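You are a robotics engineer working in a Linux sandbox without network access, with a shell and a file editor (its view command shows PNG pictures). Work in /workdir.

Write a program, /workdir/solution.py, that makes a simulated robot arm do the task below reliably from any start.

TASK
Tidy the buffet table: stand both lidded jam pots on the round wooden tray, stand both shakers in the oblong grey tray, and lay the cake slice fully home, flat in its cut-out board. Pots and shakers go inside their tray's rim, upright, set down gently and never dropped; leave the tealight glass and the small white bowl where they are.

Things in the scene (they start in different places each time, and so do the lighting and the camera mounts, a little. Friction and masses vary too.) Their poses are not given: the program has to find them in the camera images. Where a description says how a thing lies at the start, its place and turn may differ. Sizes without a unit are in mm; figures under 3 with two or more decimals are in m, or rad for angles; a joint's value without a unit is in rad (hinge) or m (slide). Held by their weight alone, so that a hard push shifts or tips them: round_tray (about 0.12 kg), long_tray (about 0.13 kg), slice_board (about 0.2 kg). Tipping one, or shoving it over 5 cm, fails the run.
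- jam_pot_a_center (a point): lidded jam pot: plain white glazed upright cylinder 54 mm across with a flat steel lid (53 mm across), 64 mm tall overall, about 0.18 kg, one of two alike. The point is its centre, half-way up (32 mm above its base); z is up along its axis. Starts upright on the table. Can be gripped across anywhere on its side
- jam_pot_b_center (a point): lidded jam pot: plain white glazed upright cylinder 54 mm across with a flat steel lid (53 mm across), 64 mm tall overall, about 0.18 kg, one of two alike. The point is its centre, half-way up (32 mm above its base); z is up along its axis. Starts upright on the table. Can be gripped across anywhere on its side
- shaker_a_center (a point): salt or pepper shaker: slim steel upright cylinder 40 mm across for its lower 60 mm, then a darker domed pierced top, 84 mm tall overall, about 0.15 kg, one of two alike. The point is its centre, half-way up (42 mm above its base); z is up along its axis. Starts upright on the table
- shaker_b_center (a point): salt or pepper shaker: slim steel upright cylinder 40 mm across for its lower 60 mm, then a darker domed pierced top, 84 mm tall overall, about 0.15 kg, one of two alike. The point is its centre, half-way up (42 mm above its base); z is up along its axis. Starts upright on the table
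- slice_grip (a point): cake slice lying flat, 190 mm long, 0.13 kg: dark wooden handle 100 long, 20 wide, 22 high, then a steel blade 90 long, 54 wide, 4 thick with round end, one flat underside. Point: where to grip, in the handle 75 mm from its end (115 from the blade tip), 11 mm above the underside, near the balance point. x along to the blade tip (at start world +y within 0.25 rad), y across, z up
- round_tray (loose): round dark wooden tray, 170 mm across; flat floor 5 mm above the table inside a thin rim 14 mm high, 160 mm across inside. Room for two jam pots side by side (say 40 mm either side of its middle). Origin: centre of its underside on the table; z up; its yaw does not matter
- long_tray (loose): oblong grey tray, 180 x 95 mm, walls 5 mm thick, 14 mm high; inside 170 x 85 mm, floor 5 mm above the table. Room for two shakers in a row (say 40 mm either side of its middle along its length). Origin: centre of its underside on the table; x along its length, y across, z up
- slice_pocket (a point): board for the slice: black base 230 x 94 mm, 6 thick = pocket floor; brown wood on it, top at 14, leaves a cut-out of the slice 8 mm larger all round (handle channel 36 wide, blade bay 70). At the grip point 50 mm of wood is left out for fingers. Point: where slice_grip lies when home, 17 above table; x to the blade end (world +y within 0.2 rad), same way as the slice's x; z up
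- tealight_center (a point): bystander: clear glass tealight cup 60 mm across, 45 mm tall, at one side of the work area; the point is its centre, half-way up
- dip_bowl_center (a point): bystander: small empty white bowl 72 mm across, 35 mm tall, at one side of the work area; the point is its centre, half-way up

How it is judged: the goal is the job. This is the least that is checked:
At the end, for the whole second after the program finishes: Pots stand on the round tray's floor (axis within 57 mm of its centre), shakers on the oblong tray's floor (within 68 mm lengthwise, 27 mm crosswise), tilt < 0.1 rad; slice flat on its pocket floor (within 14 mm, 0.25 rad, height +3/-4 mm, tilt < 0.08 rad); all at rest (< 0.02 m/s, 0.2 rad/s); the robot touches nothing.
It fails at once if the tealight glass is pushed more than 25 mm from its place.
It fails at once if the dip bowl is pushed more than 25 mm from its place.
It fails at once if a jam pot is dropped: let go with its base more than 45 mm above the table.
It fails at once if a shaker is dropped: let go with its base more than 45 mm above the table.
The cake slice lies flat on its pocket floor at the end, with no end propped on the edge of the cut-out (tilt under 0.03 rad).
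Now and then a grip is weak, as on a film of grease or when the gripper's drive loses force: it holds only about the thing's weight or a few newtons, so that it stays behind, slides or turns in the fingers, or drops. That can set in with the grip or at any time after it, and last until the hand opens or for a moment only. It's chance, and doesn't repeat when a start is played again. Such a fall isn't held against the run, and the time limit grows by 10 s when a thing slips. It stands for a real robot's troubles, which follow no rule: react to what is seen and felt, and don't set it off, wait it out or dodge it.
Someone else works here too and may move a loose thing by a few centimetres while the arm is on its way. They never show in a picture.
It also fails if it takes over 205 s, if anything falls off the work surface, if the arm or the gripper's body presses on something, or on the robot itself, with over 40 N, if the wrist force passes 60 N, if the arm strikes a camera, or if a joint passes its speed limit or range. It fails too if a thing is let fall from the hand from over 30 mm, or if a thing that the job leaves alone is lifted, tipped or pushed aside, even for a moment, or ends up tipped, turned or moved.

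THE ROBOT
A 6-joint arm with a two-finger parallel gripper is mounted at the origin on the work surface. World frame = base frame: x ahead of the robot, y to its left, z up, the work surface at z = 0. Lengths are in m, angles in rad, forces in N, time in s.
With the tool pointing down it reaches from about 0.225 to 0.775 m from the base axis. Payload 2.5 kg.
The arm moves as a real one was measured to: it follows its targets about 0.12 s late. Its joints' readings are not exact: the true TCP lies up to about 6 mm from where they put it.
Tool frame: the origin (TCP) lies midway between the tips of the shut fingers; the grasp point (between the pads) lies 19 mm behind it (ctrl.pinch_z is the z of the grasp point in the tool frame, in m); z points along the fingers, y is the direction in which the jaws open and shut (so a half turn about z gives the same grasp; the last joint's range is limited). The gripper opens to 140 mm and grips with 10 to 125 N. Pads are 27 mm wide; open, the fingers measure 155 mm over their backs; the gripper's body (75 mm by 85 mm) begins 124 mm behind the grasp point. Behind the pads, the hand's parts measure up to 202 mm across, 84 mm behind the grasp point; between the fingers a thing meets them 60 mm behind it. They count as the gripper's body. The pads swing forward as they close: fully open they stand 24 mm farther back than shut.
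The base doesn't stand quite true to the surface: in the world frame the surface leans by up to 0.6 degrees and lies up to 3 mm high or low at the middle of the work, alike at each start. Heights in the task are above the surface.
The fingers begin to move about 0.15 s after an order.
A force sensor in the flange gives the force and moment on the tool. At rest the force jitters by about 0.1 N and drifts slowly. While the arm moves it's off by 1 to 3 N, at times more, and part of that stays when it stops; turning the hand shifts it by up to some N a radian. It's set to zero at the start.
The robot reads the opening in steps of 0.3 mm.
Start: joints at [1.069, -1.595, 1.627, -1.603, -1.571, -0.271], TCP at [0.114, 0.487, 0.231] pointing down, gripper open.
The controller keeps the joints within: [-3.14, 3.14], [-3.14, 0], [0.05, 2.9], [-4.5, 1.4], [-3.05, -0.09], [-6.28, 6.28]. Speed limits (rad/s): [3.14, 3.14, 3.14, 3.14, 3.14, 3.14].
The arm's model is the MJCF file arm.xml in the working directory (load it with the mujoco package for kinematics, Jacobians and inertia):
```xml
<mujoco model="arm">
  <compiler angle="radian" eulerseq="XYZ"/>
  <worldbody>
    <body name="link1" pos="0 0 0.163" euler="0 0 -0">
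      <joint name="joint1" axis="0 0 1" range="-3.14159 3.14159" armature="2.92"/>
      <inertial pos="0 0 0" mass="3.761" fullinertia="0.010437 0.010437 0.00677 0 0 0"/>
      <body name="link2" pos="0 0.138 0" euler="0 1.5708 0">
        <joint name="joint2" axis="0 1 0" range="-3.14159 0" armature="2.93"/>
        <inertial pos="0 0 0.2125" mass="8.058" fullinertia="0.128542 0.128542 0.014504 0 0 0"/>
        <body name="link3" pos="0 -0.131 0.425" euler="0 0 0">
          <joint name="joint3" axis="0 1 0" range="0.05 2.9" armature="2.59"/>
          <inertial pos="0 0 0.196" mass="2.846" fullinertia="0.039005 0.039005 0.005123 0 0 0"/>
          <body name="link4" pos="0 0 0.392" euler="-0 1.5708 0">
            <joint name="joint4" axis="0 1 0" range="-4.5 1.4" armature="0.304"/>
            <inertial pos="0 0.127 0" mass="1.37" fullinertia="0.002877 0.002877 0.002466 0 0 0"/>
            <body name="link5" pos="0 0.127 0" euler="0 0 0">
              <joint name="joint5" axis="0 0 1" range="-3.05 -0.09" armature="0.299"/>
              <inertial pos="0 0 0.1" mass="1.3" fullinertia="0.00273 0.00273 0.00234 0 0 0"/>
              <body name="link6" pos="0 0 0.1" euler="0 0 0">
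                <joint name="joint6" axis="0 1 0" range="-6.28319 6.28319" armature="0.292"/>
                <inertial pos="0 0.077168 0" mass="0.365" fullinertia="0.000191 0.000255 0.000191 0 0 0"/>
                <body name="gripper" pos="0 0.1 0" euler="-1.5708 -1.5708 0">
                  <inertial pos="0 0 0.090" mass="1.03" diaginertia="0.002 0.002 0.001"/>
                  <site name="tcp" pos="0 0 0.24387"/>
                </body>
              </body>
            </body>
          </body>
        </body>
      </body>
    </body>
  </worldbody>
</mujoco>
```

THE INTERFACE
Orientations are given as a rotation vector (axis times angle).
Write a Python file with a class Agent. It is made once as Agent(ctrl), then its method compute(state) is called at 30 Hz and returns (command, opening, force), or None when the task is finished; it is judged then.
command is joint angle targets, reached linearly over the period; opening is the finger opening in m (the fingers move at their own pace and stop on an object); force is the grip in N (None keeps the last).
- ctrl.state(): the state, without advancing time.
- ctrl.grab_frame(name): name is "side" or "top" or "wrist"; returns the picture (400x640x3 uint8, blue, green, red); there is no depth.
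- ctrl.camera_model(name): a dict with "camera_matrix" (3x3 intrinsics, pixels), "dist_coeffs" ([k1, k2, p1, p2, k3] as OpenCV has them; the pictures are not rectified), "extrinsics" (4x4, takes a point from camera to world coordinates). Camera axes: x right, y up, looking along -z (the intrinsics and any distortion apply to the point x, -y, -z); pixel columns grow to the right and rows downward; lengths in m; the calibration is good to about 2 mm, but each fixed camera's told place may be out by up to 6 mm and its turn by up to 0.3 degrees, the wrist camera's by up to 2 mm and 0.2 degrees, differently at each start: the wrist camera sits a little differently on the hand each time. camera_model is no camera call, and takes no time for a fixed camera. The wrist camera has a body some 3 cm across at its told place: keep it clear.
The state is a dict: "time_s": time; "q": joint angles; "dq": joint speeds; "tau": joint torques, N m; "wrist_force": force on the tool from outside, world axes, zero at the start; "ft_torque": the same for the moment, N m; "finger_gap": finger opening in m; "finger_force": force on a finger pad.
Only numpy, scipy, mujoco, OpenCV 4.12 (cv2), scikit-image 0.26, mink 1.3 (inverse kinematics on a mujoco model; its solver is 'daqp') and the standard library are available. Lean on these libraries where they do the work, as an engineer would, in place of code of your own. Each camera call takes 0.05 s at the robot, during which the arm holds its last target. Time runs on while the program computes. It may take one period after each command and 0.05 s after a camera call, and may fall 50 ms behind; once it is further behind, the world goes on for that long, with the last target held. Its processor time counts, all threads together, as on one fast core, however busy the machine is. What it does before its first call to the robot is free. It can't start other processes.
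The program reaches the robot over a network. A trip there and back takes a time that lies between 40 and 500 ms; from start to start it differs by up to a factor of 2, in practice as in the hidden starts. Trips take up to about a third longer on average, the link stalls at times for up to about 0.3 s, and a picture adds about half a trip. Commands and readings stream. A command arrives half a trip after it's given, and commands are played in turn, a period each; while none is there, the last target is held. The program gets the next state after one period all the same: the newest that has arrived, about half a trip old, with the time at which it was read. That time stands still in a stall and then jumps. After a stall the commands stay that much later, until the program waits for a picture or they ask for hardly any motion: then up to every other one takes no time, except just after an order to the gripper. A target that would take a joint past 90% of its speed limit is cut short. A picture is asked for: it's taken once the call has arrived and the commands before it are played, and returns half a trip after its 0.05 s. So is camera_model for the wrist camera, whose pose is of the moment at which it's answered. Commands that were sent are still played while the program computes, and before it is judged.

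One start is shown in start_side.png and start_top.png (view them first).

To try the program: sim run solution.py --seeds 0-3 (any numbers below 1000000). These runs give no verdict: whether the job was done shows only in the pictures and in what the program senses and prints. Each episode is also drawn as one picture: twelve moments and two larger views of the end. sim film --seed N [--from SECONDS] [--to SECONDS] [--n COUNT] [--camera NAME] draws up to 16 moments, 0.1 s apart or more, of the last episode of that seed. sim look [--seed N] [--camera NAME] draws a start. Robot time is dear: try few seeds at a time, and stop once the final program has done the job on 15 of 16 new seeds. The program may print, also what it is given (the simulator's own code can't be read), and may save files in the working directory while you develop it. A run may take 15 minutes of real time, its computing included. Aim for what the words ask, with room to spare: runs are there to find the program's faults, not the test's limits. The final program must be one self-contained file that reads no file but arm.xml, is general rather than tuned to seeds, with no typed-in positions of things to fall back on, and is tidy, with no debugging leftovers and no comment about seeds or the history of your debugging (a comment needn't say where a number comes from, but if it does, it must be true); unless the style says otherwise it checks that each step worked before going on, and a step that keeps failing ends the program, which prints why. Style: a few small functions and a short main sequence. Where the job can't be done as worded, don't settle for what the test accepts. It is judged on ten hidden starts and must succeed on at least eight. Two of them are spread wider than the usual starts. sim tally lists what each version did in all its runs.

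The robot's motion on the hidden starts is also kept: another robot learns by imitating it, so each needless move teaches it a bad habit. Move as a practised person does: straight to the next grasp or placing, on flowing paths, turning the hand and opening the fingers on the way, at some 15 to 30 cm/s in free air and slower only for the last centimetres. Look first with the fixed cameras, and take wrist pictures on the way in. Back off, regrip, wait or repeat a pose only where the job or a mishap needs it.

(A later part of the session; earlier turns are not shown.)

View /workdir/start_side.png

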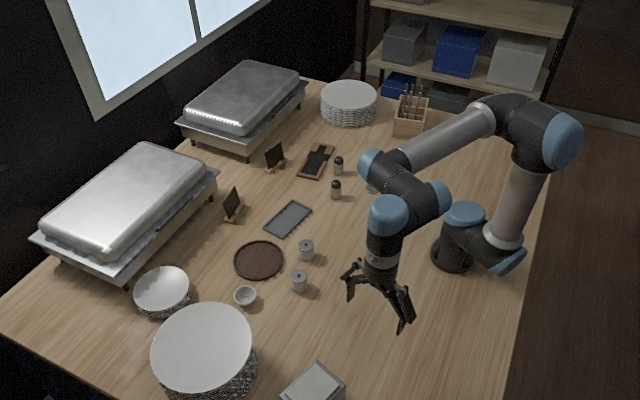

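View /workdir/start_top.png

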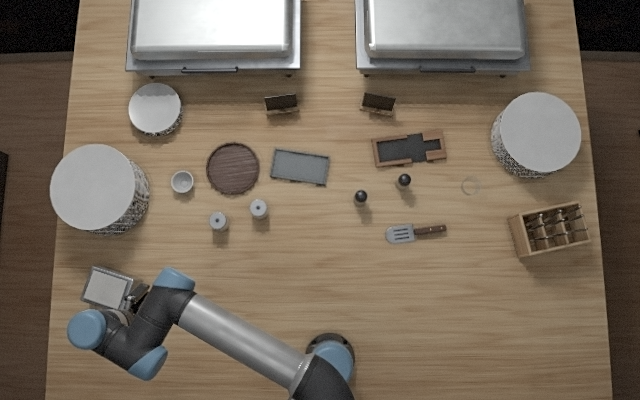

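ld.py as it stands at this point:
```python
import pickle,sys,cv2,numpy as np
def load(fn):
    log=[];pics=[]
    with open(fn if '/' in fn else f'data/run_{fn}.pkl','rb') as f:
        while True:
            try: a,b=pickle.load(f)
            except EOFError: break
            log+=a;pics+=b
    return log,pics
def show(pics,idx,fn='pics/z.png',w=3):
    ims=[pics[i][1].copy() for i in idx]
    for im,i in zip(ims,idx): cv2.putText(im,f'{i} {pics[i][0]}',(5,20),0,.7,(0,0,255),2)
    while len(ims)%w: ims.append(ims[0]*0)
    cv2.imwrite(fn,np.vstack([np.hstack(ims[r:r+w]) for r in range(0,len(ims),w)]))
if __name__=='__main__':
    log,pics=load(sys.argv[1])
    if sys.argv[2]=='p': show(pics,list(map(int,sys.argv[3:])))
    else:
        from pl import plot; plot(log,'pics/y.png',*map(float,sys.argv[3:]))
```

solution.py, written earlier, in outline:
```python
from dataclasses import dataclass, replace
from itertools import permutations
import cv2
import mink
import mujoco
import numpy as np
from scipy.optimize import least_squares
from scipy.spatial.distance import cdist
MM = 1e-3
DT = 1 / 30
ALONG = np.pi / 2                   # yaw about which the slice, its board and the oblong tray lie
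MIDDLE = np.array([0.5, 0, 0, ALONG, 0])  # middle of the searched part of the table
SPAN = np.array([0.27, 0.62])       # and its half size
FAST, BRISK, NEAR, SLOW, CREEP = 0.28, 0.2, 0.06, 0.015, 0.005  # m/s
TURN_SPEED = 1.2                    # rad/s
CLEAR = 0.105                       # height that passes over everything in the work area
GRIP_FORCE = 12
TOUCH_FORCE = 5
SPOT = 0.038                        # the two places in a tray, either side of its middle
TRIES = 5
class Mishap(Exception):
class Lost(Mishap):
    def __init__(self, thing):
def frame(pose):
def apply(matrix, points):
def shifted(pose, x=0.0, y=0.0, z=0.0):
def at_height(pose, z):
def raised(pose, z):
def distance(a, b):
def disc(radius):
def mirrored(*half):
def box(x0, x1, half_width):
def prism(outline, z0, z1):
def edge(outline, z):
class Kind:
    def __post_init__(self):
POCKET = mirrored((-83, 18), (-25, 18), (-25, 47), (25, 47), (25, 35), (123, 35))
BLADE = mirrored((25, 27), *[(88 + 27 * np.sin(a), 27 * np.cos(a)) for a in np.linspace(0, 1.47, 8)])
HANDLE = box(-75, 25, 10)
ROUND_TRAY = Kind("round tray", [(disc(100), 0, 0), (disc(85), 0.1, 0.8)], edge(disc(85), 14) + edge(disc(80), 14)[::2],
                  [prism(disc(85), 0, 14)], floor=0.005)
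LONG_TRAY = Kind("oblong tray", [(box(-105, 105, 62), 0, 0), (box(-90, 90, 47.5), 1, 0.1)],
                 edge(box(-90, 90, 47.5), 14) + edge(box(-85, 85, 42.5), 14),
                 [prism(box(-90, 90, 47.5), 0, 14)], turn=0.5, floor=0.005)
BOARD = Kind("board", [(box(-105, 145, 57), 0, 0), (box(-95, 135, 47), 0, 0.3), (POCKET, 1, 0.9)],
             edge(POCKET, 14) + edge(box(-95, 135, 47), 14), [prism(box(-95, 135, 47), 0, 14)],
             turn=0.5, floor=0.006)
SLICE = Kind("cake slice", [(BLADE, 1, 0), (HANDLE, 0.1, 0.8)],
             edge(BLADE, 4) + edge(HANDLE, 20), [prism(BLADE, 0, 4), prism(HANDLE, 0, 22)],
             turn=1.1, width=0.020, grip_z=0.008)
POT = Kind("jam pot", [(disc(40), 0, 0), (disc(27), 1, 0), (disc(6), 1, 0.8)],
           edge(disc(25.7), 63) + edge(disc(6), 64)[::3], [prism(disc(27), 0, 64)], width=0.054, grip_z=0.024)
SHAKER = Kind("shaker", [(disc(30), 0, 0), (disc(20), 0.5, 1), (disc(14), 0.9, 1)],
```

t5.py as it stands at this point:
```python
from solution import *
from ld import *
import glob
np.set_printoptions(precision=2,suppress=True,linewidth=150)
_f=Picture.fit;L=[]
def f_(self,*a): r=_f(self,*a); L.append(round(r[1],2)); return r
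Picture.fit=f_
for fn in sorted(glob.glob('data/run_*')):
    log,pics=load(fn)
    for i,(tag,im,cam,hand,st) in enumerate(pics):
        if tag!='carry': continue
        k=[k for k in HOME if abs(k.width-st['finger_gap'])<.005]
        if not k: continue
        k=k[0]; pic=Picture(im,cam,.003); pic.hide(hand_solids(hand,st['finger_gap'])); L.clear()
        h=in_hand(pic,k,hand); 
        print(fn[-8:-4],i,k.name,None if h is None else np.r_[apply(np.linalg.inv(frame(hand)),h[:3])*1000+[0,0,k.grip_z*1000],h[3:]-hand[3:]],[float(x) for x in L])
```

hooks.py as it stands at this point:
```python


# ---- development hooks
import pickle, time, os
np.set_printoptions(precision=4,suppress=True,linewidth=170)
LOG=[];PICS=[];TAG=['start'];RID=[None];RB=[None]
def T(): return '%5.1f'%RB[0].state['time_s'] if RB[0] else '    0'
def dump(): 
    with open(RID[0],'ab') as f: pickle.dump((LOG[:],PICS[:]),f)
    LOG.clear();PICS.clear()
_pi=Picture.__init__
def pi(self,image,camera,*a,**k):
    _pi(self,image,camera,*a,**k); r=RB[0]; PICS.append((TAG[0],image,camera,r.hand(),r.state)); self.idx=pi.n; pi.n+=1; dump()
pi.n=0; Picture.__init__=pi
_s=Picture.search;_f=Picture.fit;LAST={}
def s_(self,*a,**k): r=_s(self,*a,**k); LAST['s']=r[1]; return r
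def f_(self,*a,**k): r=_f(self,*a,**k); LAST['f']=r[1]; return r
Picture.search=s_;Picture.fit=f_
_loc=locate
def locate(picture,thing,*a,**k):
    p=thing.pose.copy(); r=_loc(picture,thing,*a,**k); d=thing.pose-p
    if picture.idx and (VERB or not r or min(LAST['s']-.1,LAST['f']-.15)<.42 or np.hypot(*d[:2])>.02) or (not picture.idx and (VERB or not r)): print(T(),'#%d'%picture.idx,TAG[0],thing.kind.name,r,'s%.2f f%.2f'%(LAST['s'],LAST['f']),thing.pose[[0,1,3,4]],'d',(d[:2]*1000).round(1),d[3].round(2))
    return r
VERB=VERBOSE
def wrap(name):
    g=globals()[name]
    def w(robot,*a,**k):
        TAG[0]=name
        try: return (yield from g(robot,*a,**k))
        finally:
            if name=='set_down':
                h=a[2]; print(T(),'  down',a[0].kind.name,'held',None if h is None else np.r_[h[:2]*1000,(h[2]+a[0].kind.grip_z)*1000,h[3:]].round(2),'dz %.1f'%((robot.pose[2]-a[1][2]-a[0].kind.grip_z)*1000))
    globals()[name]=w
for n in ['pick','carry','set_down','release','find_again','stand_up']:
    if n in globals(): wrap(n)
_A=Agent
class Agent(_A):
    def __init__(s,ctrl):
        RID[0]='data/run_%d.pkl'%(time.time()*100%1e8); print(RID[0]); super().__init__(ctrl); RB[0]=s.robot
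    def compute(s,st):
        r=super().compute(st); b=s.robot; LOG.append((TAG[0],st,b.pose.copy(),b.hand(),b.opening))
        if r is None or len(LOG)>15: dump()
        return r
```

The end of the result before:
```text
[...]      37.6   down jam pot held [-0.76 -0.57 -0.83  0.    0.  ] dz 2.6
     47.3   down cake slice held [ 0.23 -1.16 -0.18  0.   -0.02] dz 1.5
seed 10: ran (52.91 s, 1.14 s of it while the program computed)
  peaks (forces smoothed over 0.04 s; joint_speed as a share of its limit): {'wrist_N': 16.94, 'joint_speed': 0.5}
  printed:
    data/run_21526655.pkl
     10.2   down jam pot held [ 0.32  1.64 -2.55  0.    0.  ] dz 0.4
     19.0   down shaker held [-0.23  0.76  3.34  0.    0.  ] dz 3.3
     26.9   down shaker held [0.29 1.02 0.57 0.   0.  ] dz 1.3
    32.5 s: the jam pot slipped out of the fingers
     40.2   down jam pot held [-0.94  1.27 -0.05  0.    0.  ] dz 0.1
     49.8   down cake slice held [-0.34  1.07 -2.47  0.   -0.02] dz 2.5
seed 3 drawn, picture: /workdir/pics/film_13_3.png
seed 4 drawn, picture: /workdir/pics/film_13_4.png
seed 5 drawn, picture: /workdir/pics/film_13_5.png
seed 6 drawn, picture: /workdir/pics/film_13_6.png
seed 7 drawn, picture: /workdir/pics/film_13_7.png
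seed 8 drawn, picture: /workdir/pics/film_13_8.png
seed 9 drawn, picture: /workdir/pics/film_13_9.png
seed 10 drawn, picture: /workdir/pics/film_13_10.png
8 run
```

```bash
cd /workdir; sed -i "s/RID\[0\]='data\/run_%d.pkl'%(time.time()\*100%1e8)/RID[0]='data\/run_%d_%s.pkl'%(time.time()%1e5,os.urandom(2).hex())/" hooks.py; python - <<'E'
from ld import *
import glob
np.set_printoptions(precision=3,suppress=True,linewidth=150)
for fn in sorted(glob.glob('data/run_*')):
    try: log,_=load(fn)
    except Exception as e: print(fn,e); continue
    last=-9
    for i,l in enumerate(log):
        s=l[1]
        if l[0] in('carry','set_down') and l[4]==0 and s['finger_force']<8 and abs(s['time_s']-last)>3:
            last=s['time_s']; print(fn)
            for m in log[max(i-3,0):i+36:3]: print('   ',m[0],round(m[1]['time_s'],2),m[3][:3],round(m[1]['finger_gap'],4),round(m[1]['finger_force'],1),m[1]['wrist_force'][2].round(1))
E
sim film --seed 10 --from 30.5 --to 34.5 --n 12 --camera wrist;  sim film --seed 6 --from 14.5 --to 18.5 --n 12 --camera wrist
```

```text
data/run_21476545.pkl
    carry 5.09 [0.373 0.192 0.024] 0.0392 14.7 3.8
    carry 5.19 [0.373 0.192 0.024] 0.0398 6.7 0.8
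    carry 5.29 [0.372 0.192 0.024] 0.0398 3.5 -0.1
    carry 5.38 [0.372 0.192 0.025] 0.0398 3.4 -1.2
    carry 5.49 [0.372 0.192 0.032] 0.0398 3.0 -1.7
    carry 5.59 [0.372 0.192 0.045] 0.0398 2.0 -1.5
    carry 5.69 [0.372 0.192 0.064] 0.0384 2.9 -0.9
    carry 5.78 [0.373 0.192 0.082] 0.0254 3.7 3.2
    carry 5.89 [0.373 0.191 0.103] 0.0 0.0 -0.4
    carry 5.99 [0.377 0.185 0.118] 0.0 0.0 1.0
    carry 6.06 [0.381 0.176 0.124] 0.0 0.0 1.3
    carry 6.19 [0.389 0.16  0.13 ] 0.0 0.0 0.2
    carry 6.28 [0.39  0.157 0.131] 0.0 0.0 -0.3
data/run_21511692.pkl
    carry 14.92 [0.441 0.027 0.024] 0.0395 12.8 1.7
    carry 15.02 [0.441 0.027 0.024] 0.0398 6.7 1.2
    carry 15.12 [0.441 0.027 0.024] 0.0398 6.3 1.1
    carry 15.22 [0.44  0.027 0.024] 0.0398 6.2 0.2
    carry 15.29 [0.44  0.027 0.025] 0.0398 6.0 -0.6
    set_down 17.4 [ 0.547 -0.358  0.129] 0.0395 12.4 -2.5
    set_down 17.48 [ 0.547 -0.358  0.129] 0.0395 12.4 -2.1
    set_down 17.59 [ 0.547 -0.358  0.129] 0.0395 12.4 -2.2
    set_down 17.7 [ 0.547 -0.357  0.129] 0.0395 12.4 -2.0
    set_down 17.8 [ 0.546 -0.353  0.128] 0.0395 12.4 -1.4
    set_down 17.88 [ 0.546 -0.345  0.126] 0.0395 12.4 -2.2
    set_down 17.99 [ 0.545 -0.332  0.12 ] 0.0395 12.4 -1.4
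    set_down 18.1 [ 0.544 -0.324  0.106] 0.0395 12.4 -1.1
data/run_21511692.pkl
    carry 33.45 [0.406 0.096 0.045] 0.0522 12.1 -2.2
    carry 33.54 [0.406 0.096 0.062] 0.048 0.0 0.3
    carry 33.65 [0.406 0.096 0.083] 0.0042 0.0 -0.3
    carry 33.73 [0.407 0.095 0.1  ] 0.0 0.0 0.1
    carry 33.84 [0.412 0.092 0.117] 0.0 0.0 0.4
    carry 33.95 [0.42  0.087 0.127] 0.0 0.0 -0.2
    carry 34.05 [0.424 0.084 0.131] 0.0 0.0 -0.1
    carry 34.14 [0.424 0.084 0.132] 0.0098 0.0 -0.6
    carry 34.24 [0.424 0.084 0.132] 0.0347 0.0 -0.5
    carry 34.35 [0.424 0.084 0.132] 0.062 0.0 -0.3
    pick 34.44 [0.424 0.084 0.132] 0.0798 0.0 -0.3
    pick 34.1 [ 0.481 -0.258  0.12 ] 0.08 0.0 0.6
    pick 34.2 [ 0.455 -0.258  0.12 ] 0.08 0.0 -0.2
data/run_21526655.pkl
    carry 31.18 [0.534 0.093 0.024] 0.0527 13.0 1.0
    carry 31.29 [0.534 0.093 0.024] 0.053 5.3 -0.2
    carry 31.38 [0.534 0.093 0.025] 0.053 4.5 -0.9
    carry 31.48 [0.533 0.093 0.031] 0.053 4.0 -1.5
    carry 31.59 [0.533 0.093 0.045] 0.053 2.0 -1.0
    carry 31.69 [0.534 0.093 0.064] 0.0477 0.0 -0.7
    carry 31.8 [0.534 0.093 0.085] 0.0042 0.0 0.0
    carry 31.89 [0.534 0.091 0.103] 0.0 0.0 0.1
    carry 31.99 [0.536 0.086 0.118] 0.0 0.0 0.7
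    carry 32.09 [0.537 0.081 0.127] 0.0 0.0 1.1
    carry 32.19 [0.537 0.079 0.13 ] 0.0 0.0 -0.1
    carry 32.27 [0.537 0.079 0.13 ] 0.014 0.0 -0.4
    carry 32.38 [0.537 0.079 0.13 ] 0.0411 0.0 -0.4
picture: /workdir/pics/part_1_10.png
picture: /workdir/pics/part_2_6.png
```

View /workdir/pics/part_2_6.png

```bash
cd /workdir; python - <<'E'
import cv2,numpy as np
ims=[cv2.imread(f'pics/film_13_{s}.png')[675:] for s in range(3,11)]
cv2.imwrite('pics/z.png',np.vstack([np.hstack(ims[i:i+2]) for i in range(0,8,2)]))
E
```

View /workdir/pics/z.png

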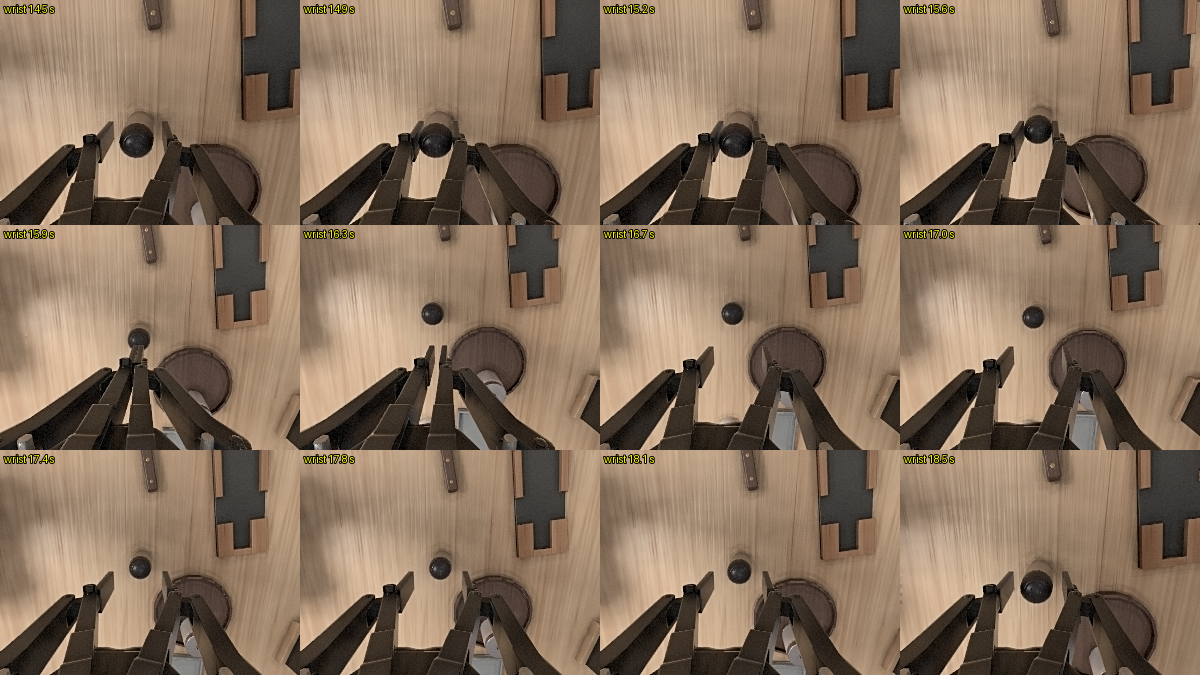

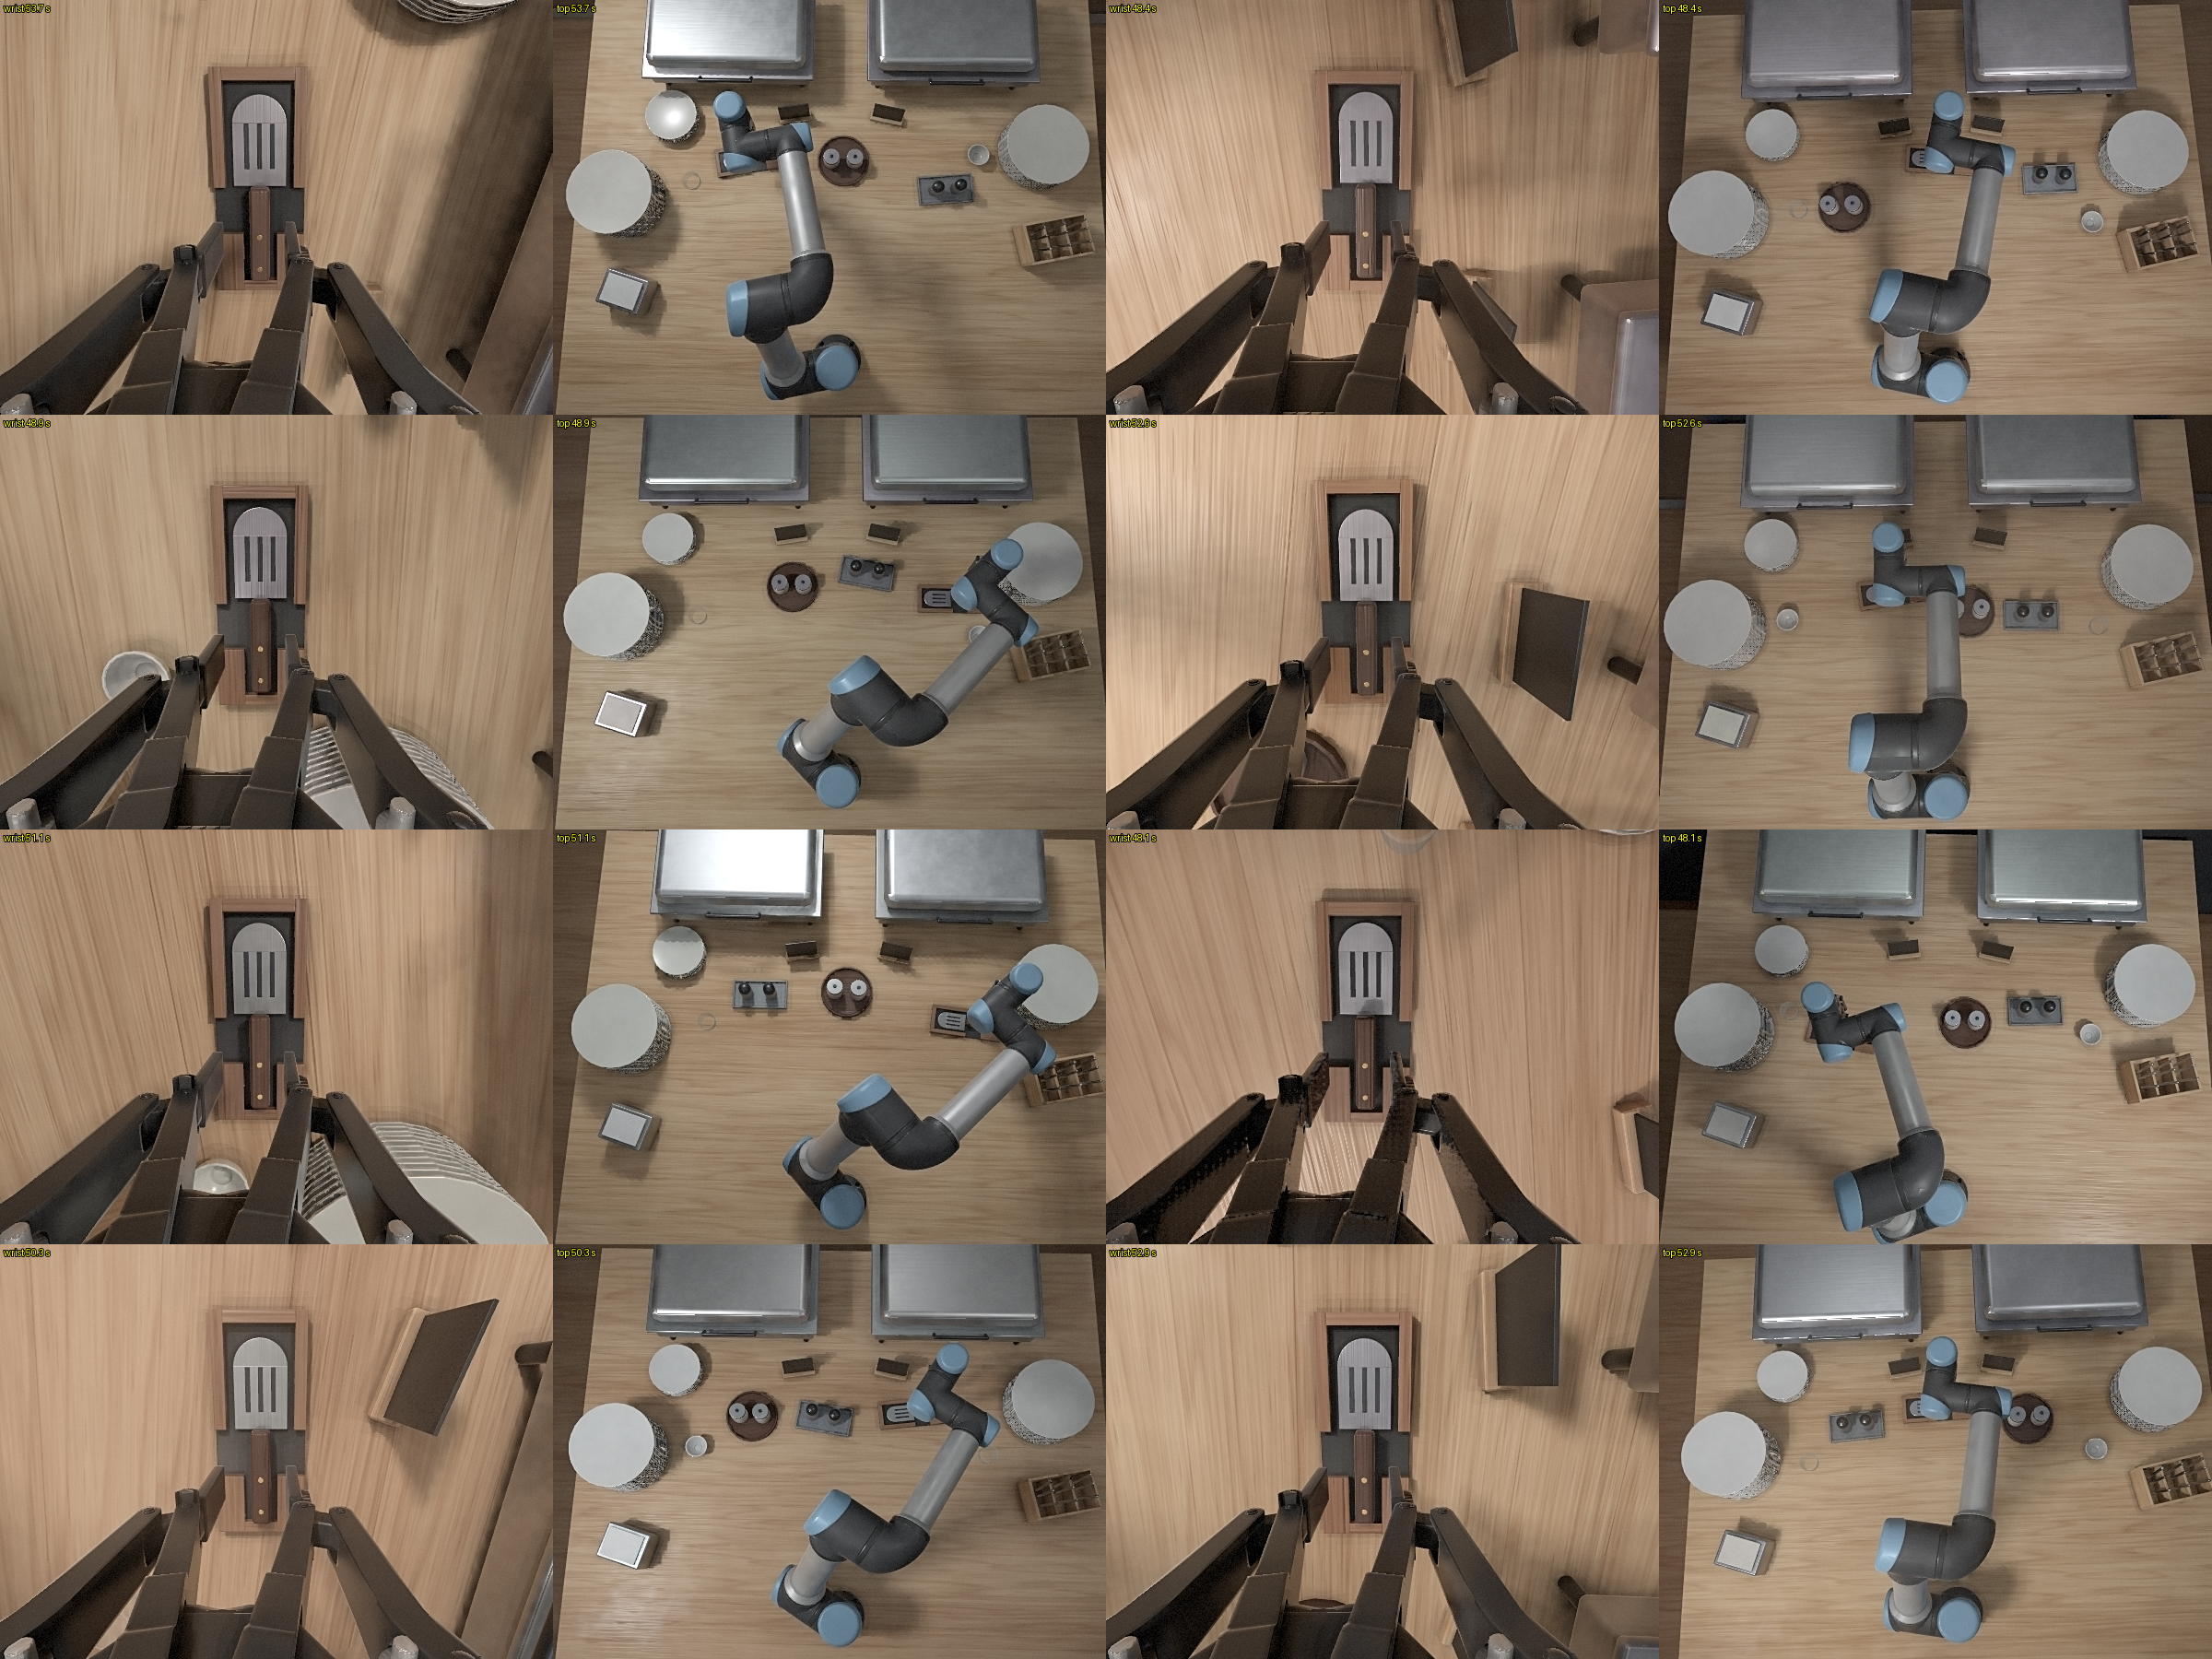

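```bash
cd /workdir; python - <<'E'
from ld import *
from solution import *
import glob
np.set_printoptions(precision=3,suppress=True,linewidth=150)
_,pics=pickle.load(open('data/col_a.pkl','rb'))
top,side=Picture(pics[0][1],pics[0][2],.004),Picture(pics[1][1],pics[1][2],.004)
cv2.imwrite('pics/z.png',cv2.resize(np.hstack([pics[0][1],pics[1][1]]),None,fx=1.5,fy=1.5))
for fn in sorted(glob.glob('data/run_*'))[-3:]:
    log,_=load(fn); dq=np.array([l[1]['dq'] for l in log]); i,j=np.unravel_index(abs(dq).argmax(),dq.shape); print(log[i][0],log[i][1]['time_s'],dq[i],log[i][3])
    t=np.array([l[1]['time_s'] for l in log]); P=np.array([l[3][:3] for l in log]); 
    v=np.linalg.norm(np.diff(P,axis=0),axis=1)/np.maximum(np.diff(t),1e-3); print('idle',np.diff(t)[v<.003].sum(),'of',t[-1],'vmax',np.percentile(v,99))
E
```

View /workdir/pics/z.png

```text
pick 1.35 [-0.009 -0.006  0.009 -0.002  0.    -1.468] [0.114 0.487 0.231 1.571 0.   ]
idle 14.69170000000001 of 46.5917 vmax 0.2805983346823696
pick 1.5 [-0.012 -0.008  0.014 -0.006  0.003 -1.576] [0.114 0.487 0.231 1.555 0.   ]
idle 14.924999999999983 of 48.8167 vmax 0.280988179023182
pick 1.3667 [-0.009 -0.01   0.01  -0.006  0.002 -1.575] [0.114 0.487 0.231 1.563 0.   ]
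idle 15.491399999999993 of 51.4583 vmax 0.28081060475097186
```

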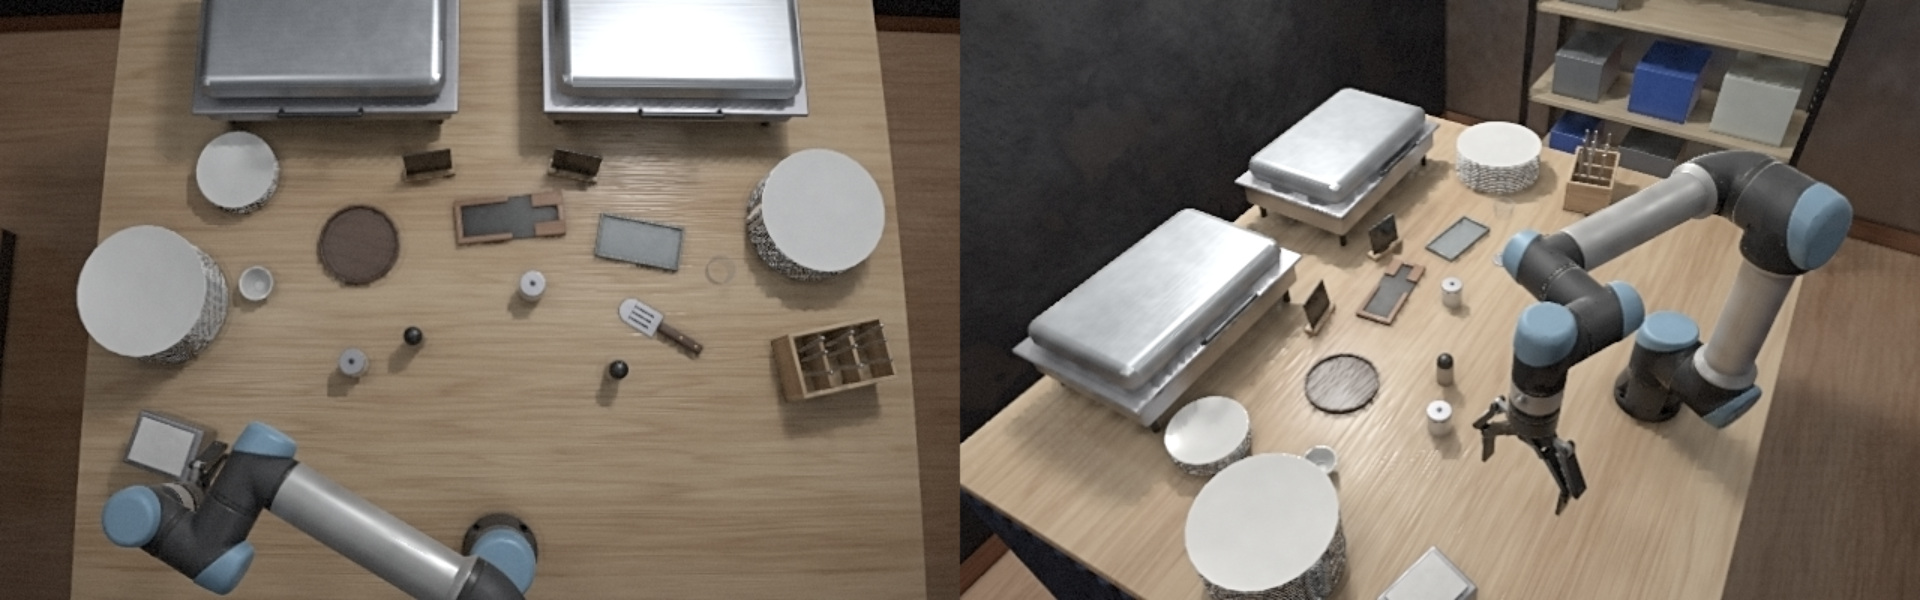

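```bash
cd /workdir; python - <<'E'
from ld import *
from solution import *
np.set_printoptions(precision=3,suppress=True,linewidth=150)
_,pics=pickle.load(open('data/col_a.pkl','rb'))
top,side=Picture(pics[0][1],pics[0][2],.004),Picture(pics[1][1],pics[1][2],.004)
for n,a,b in [('left',(142,290),(1262,519)),('right',(823,210),(1498,143)),('small',(237,171),(1207,430)),('boxcorner',(783,337),(1568,178)),('card',(427,150),(1322,282))]:
    r=least_squares(lambda X:np.r_[top.pixels(X)-np.array(a)/1.5,side.pixels(X)-(np.array(b)-[960,0])/1.5],[.5,0,.1]); print(n,r.x,r.fun)
E
```

```text
left [0.499 0.703 0.149] [-0.348 -0.879  0.791  0.252]
right [ 0.681 -0.652  0.105] [-0.292 -0.92   1.412  0.331]
small [0.777 0.563 0.05 ] [-0.542 -1.244  1.231  0.453]
boxcorner [ 0.417 -0.543  0.127] [-0.189 -0.672  0.992  0.181]
card [0.781 0.15  0.137] [ 0.704  1.788 -2.147 -0.709]
```

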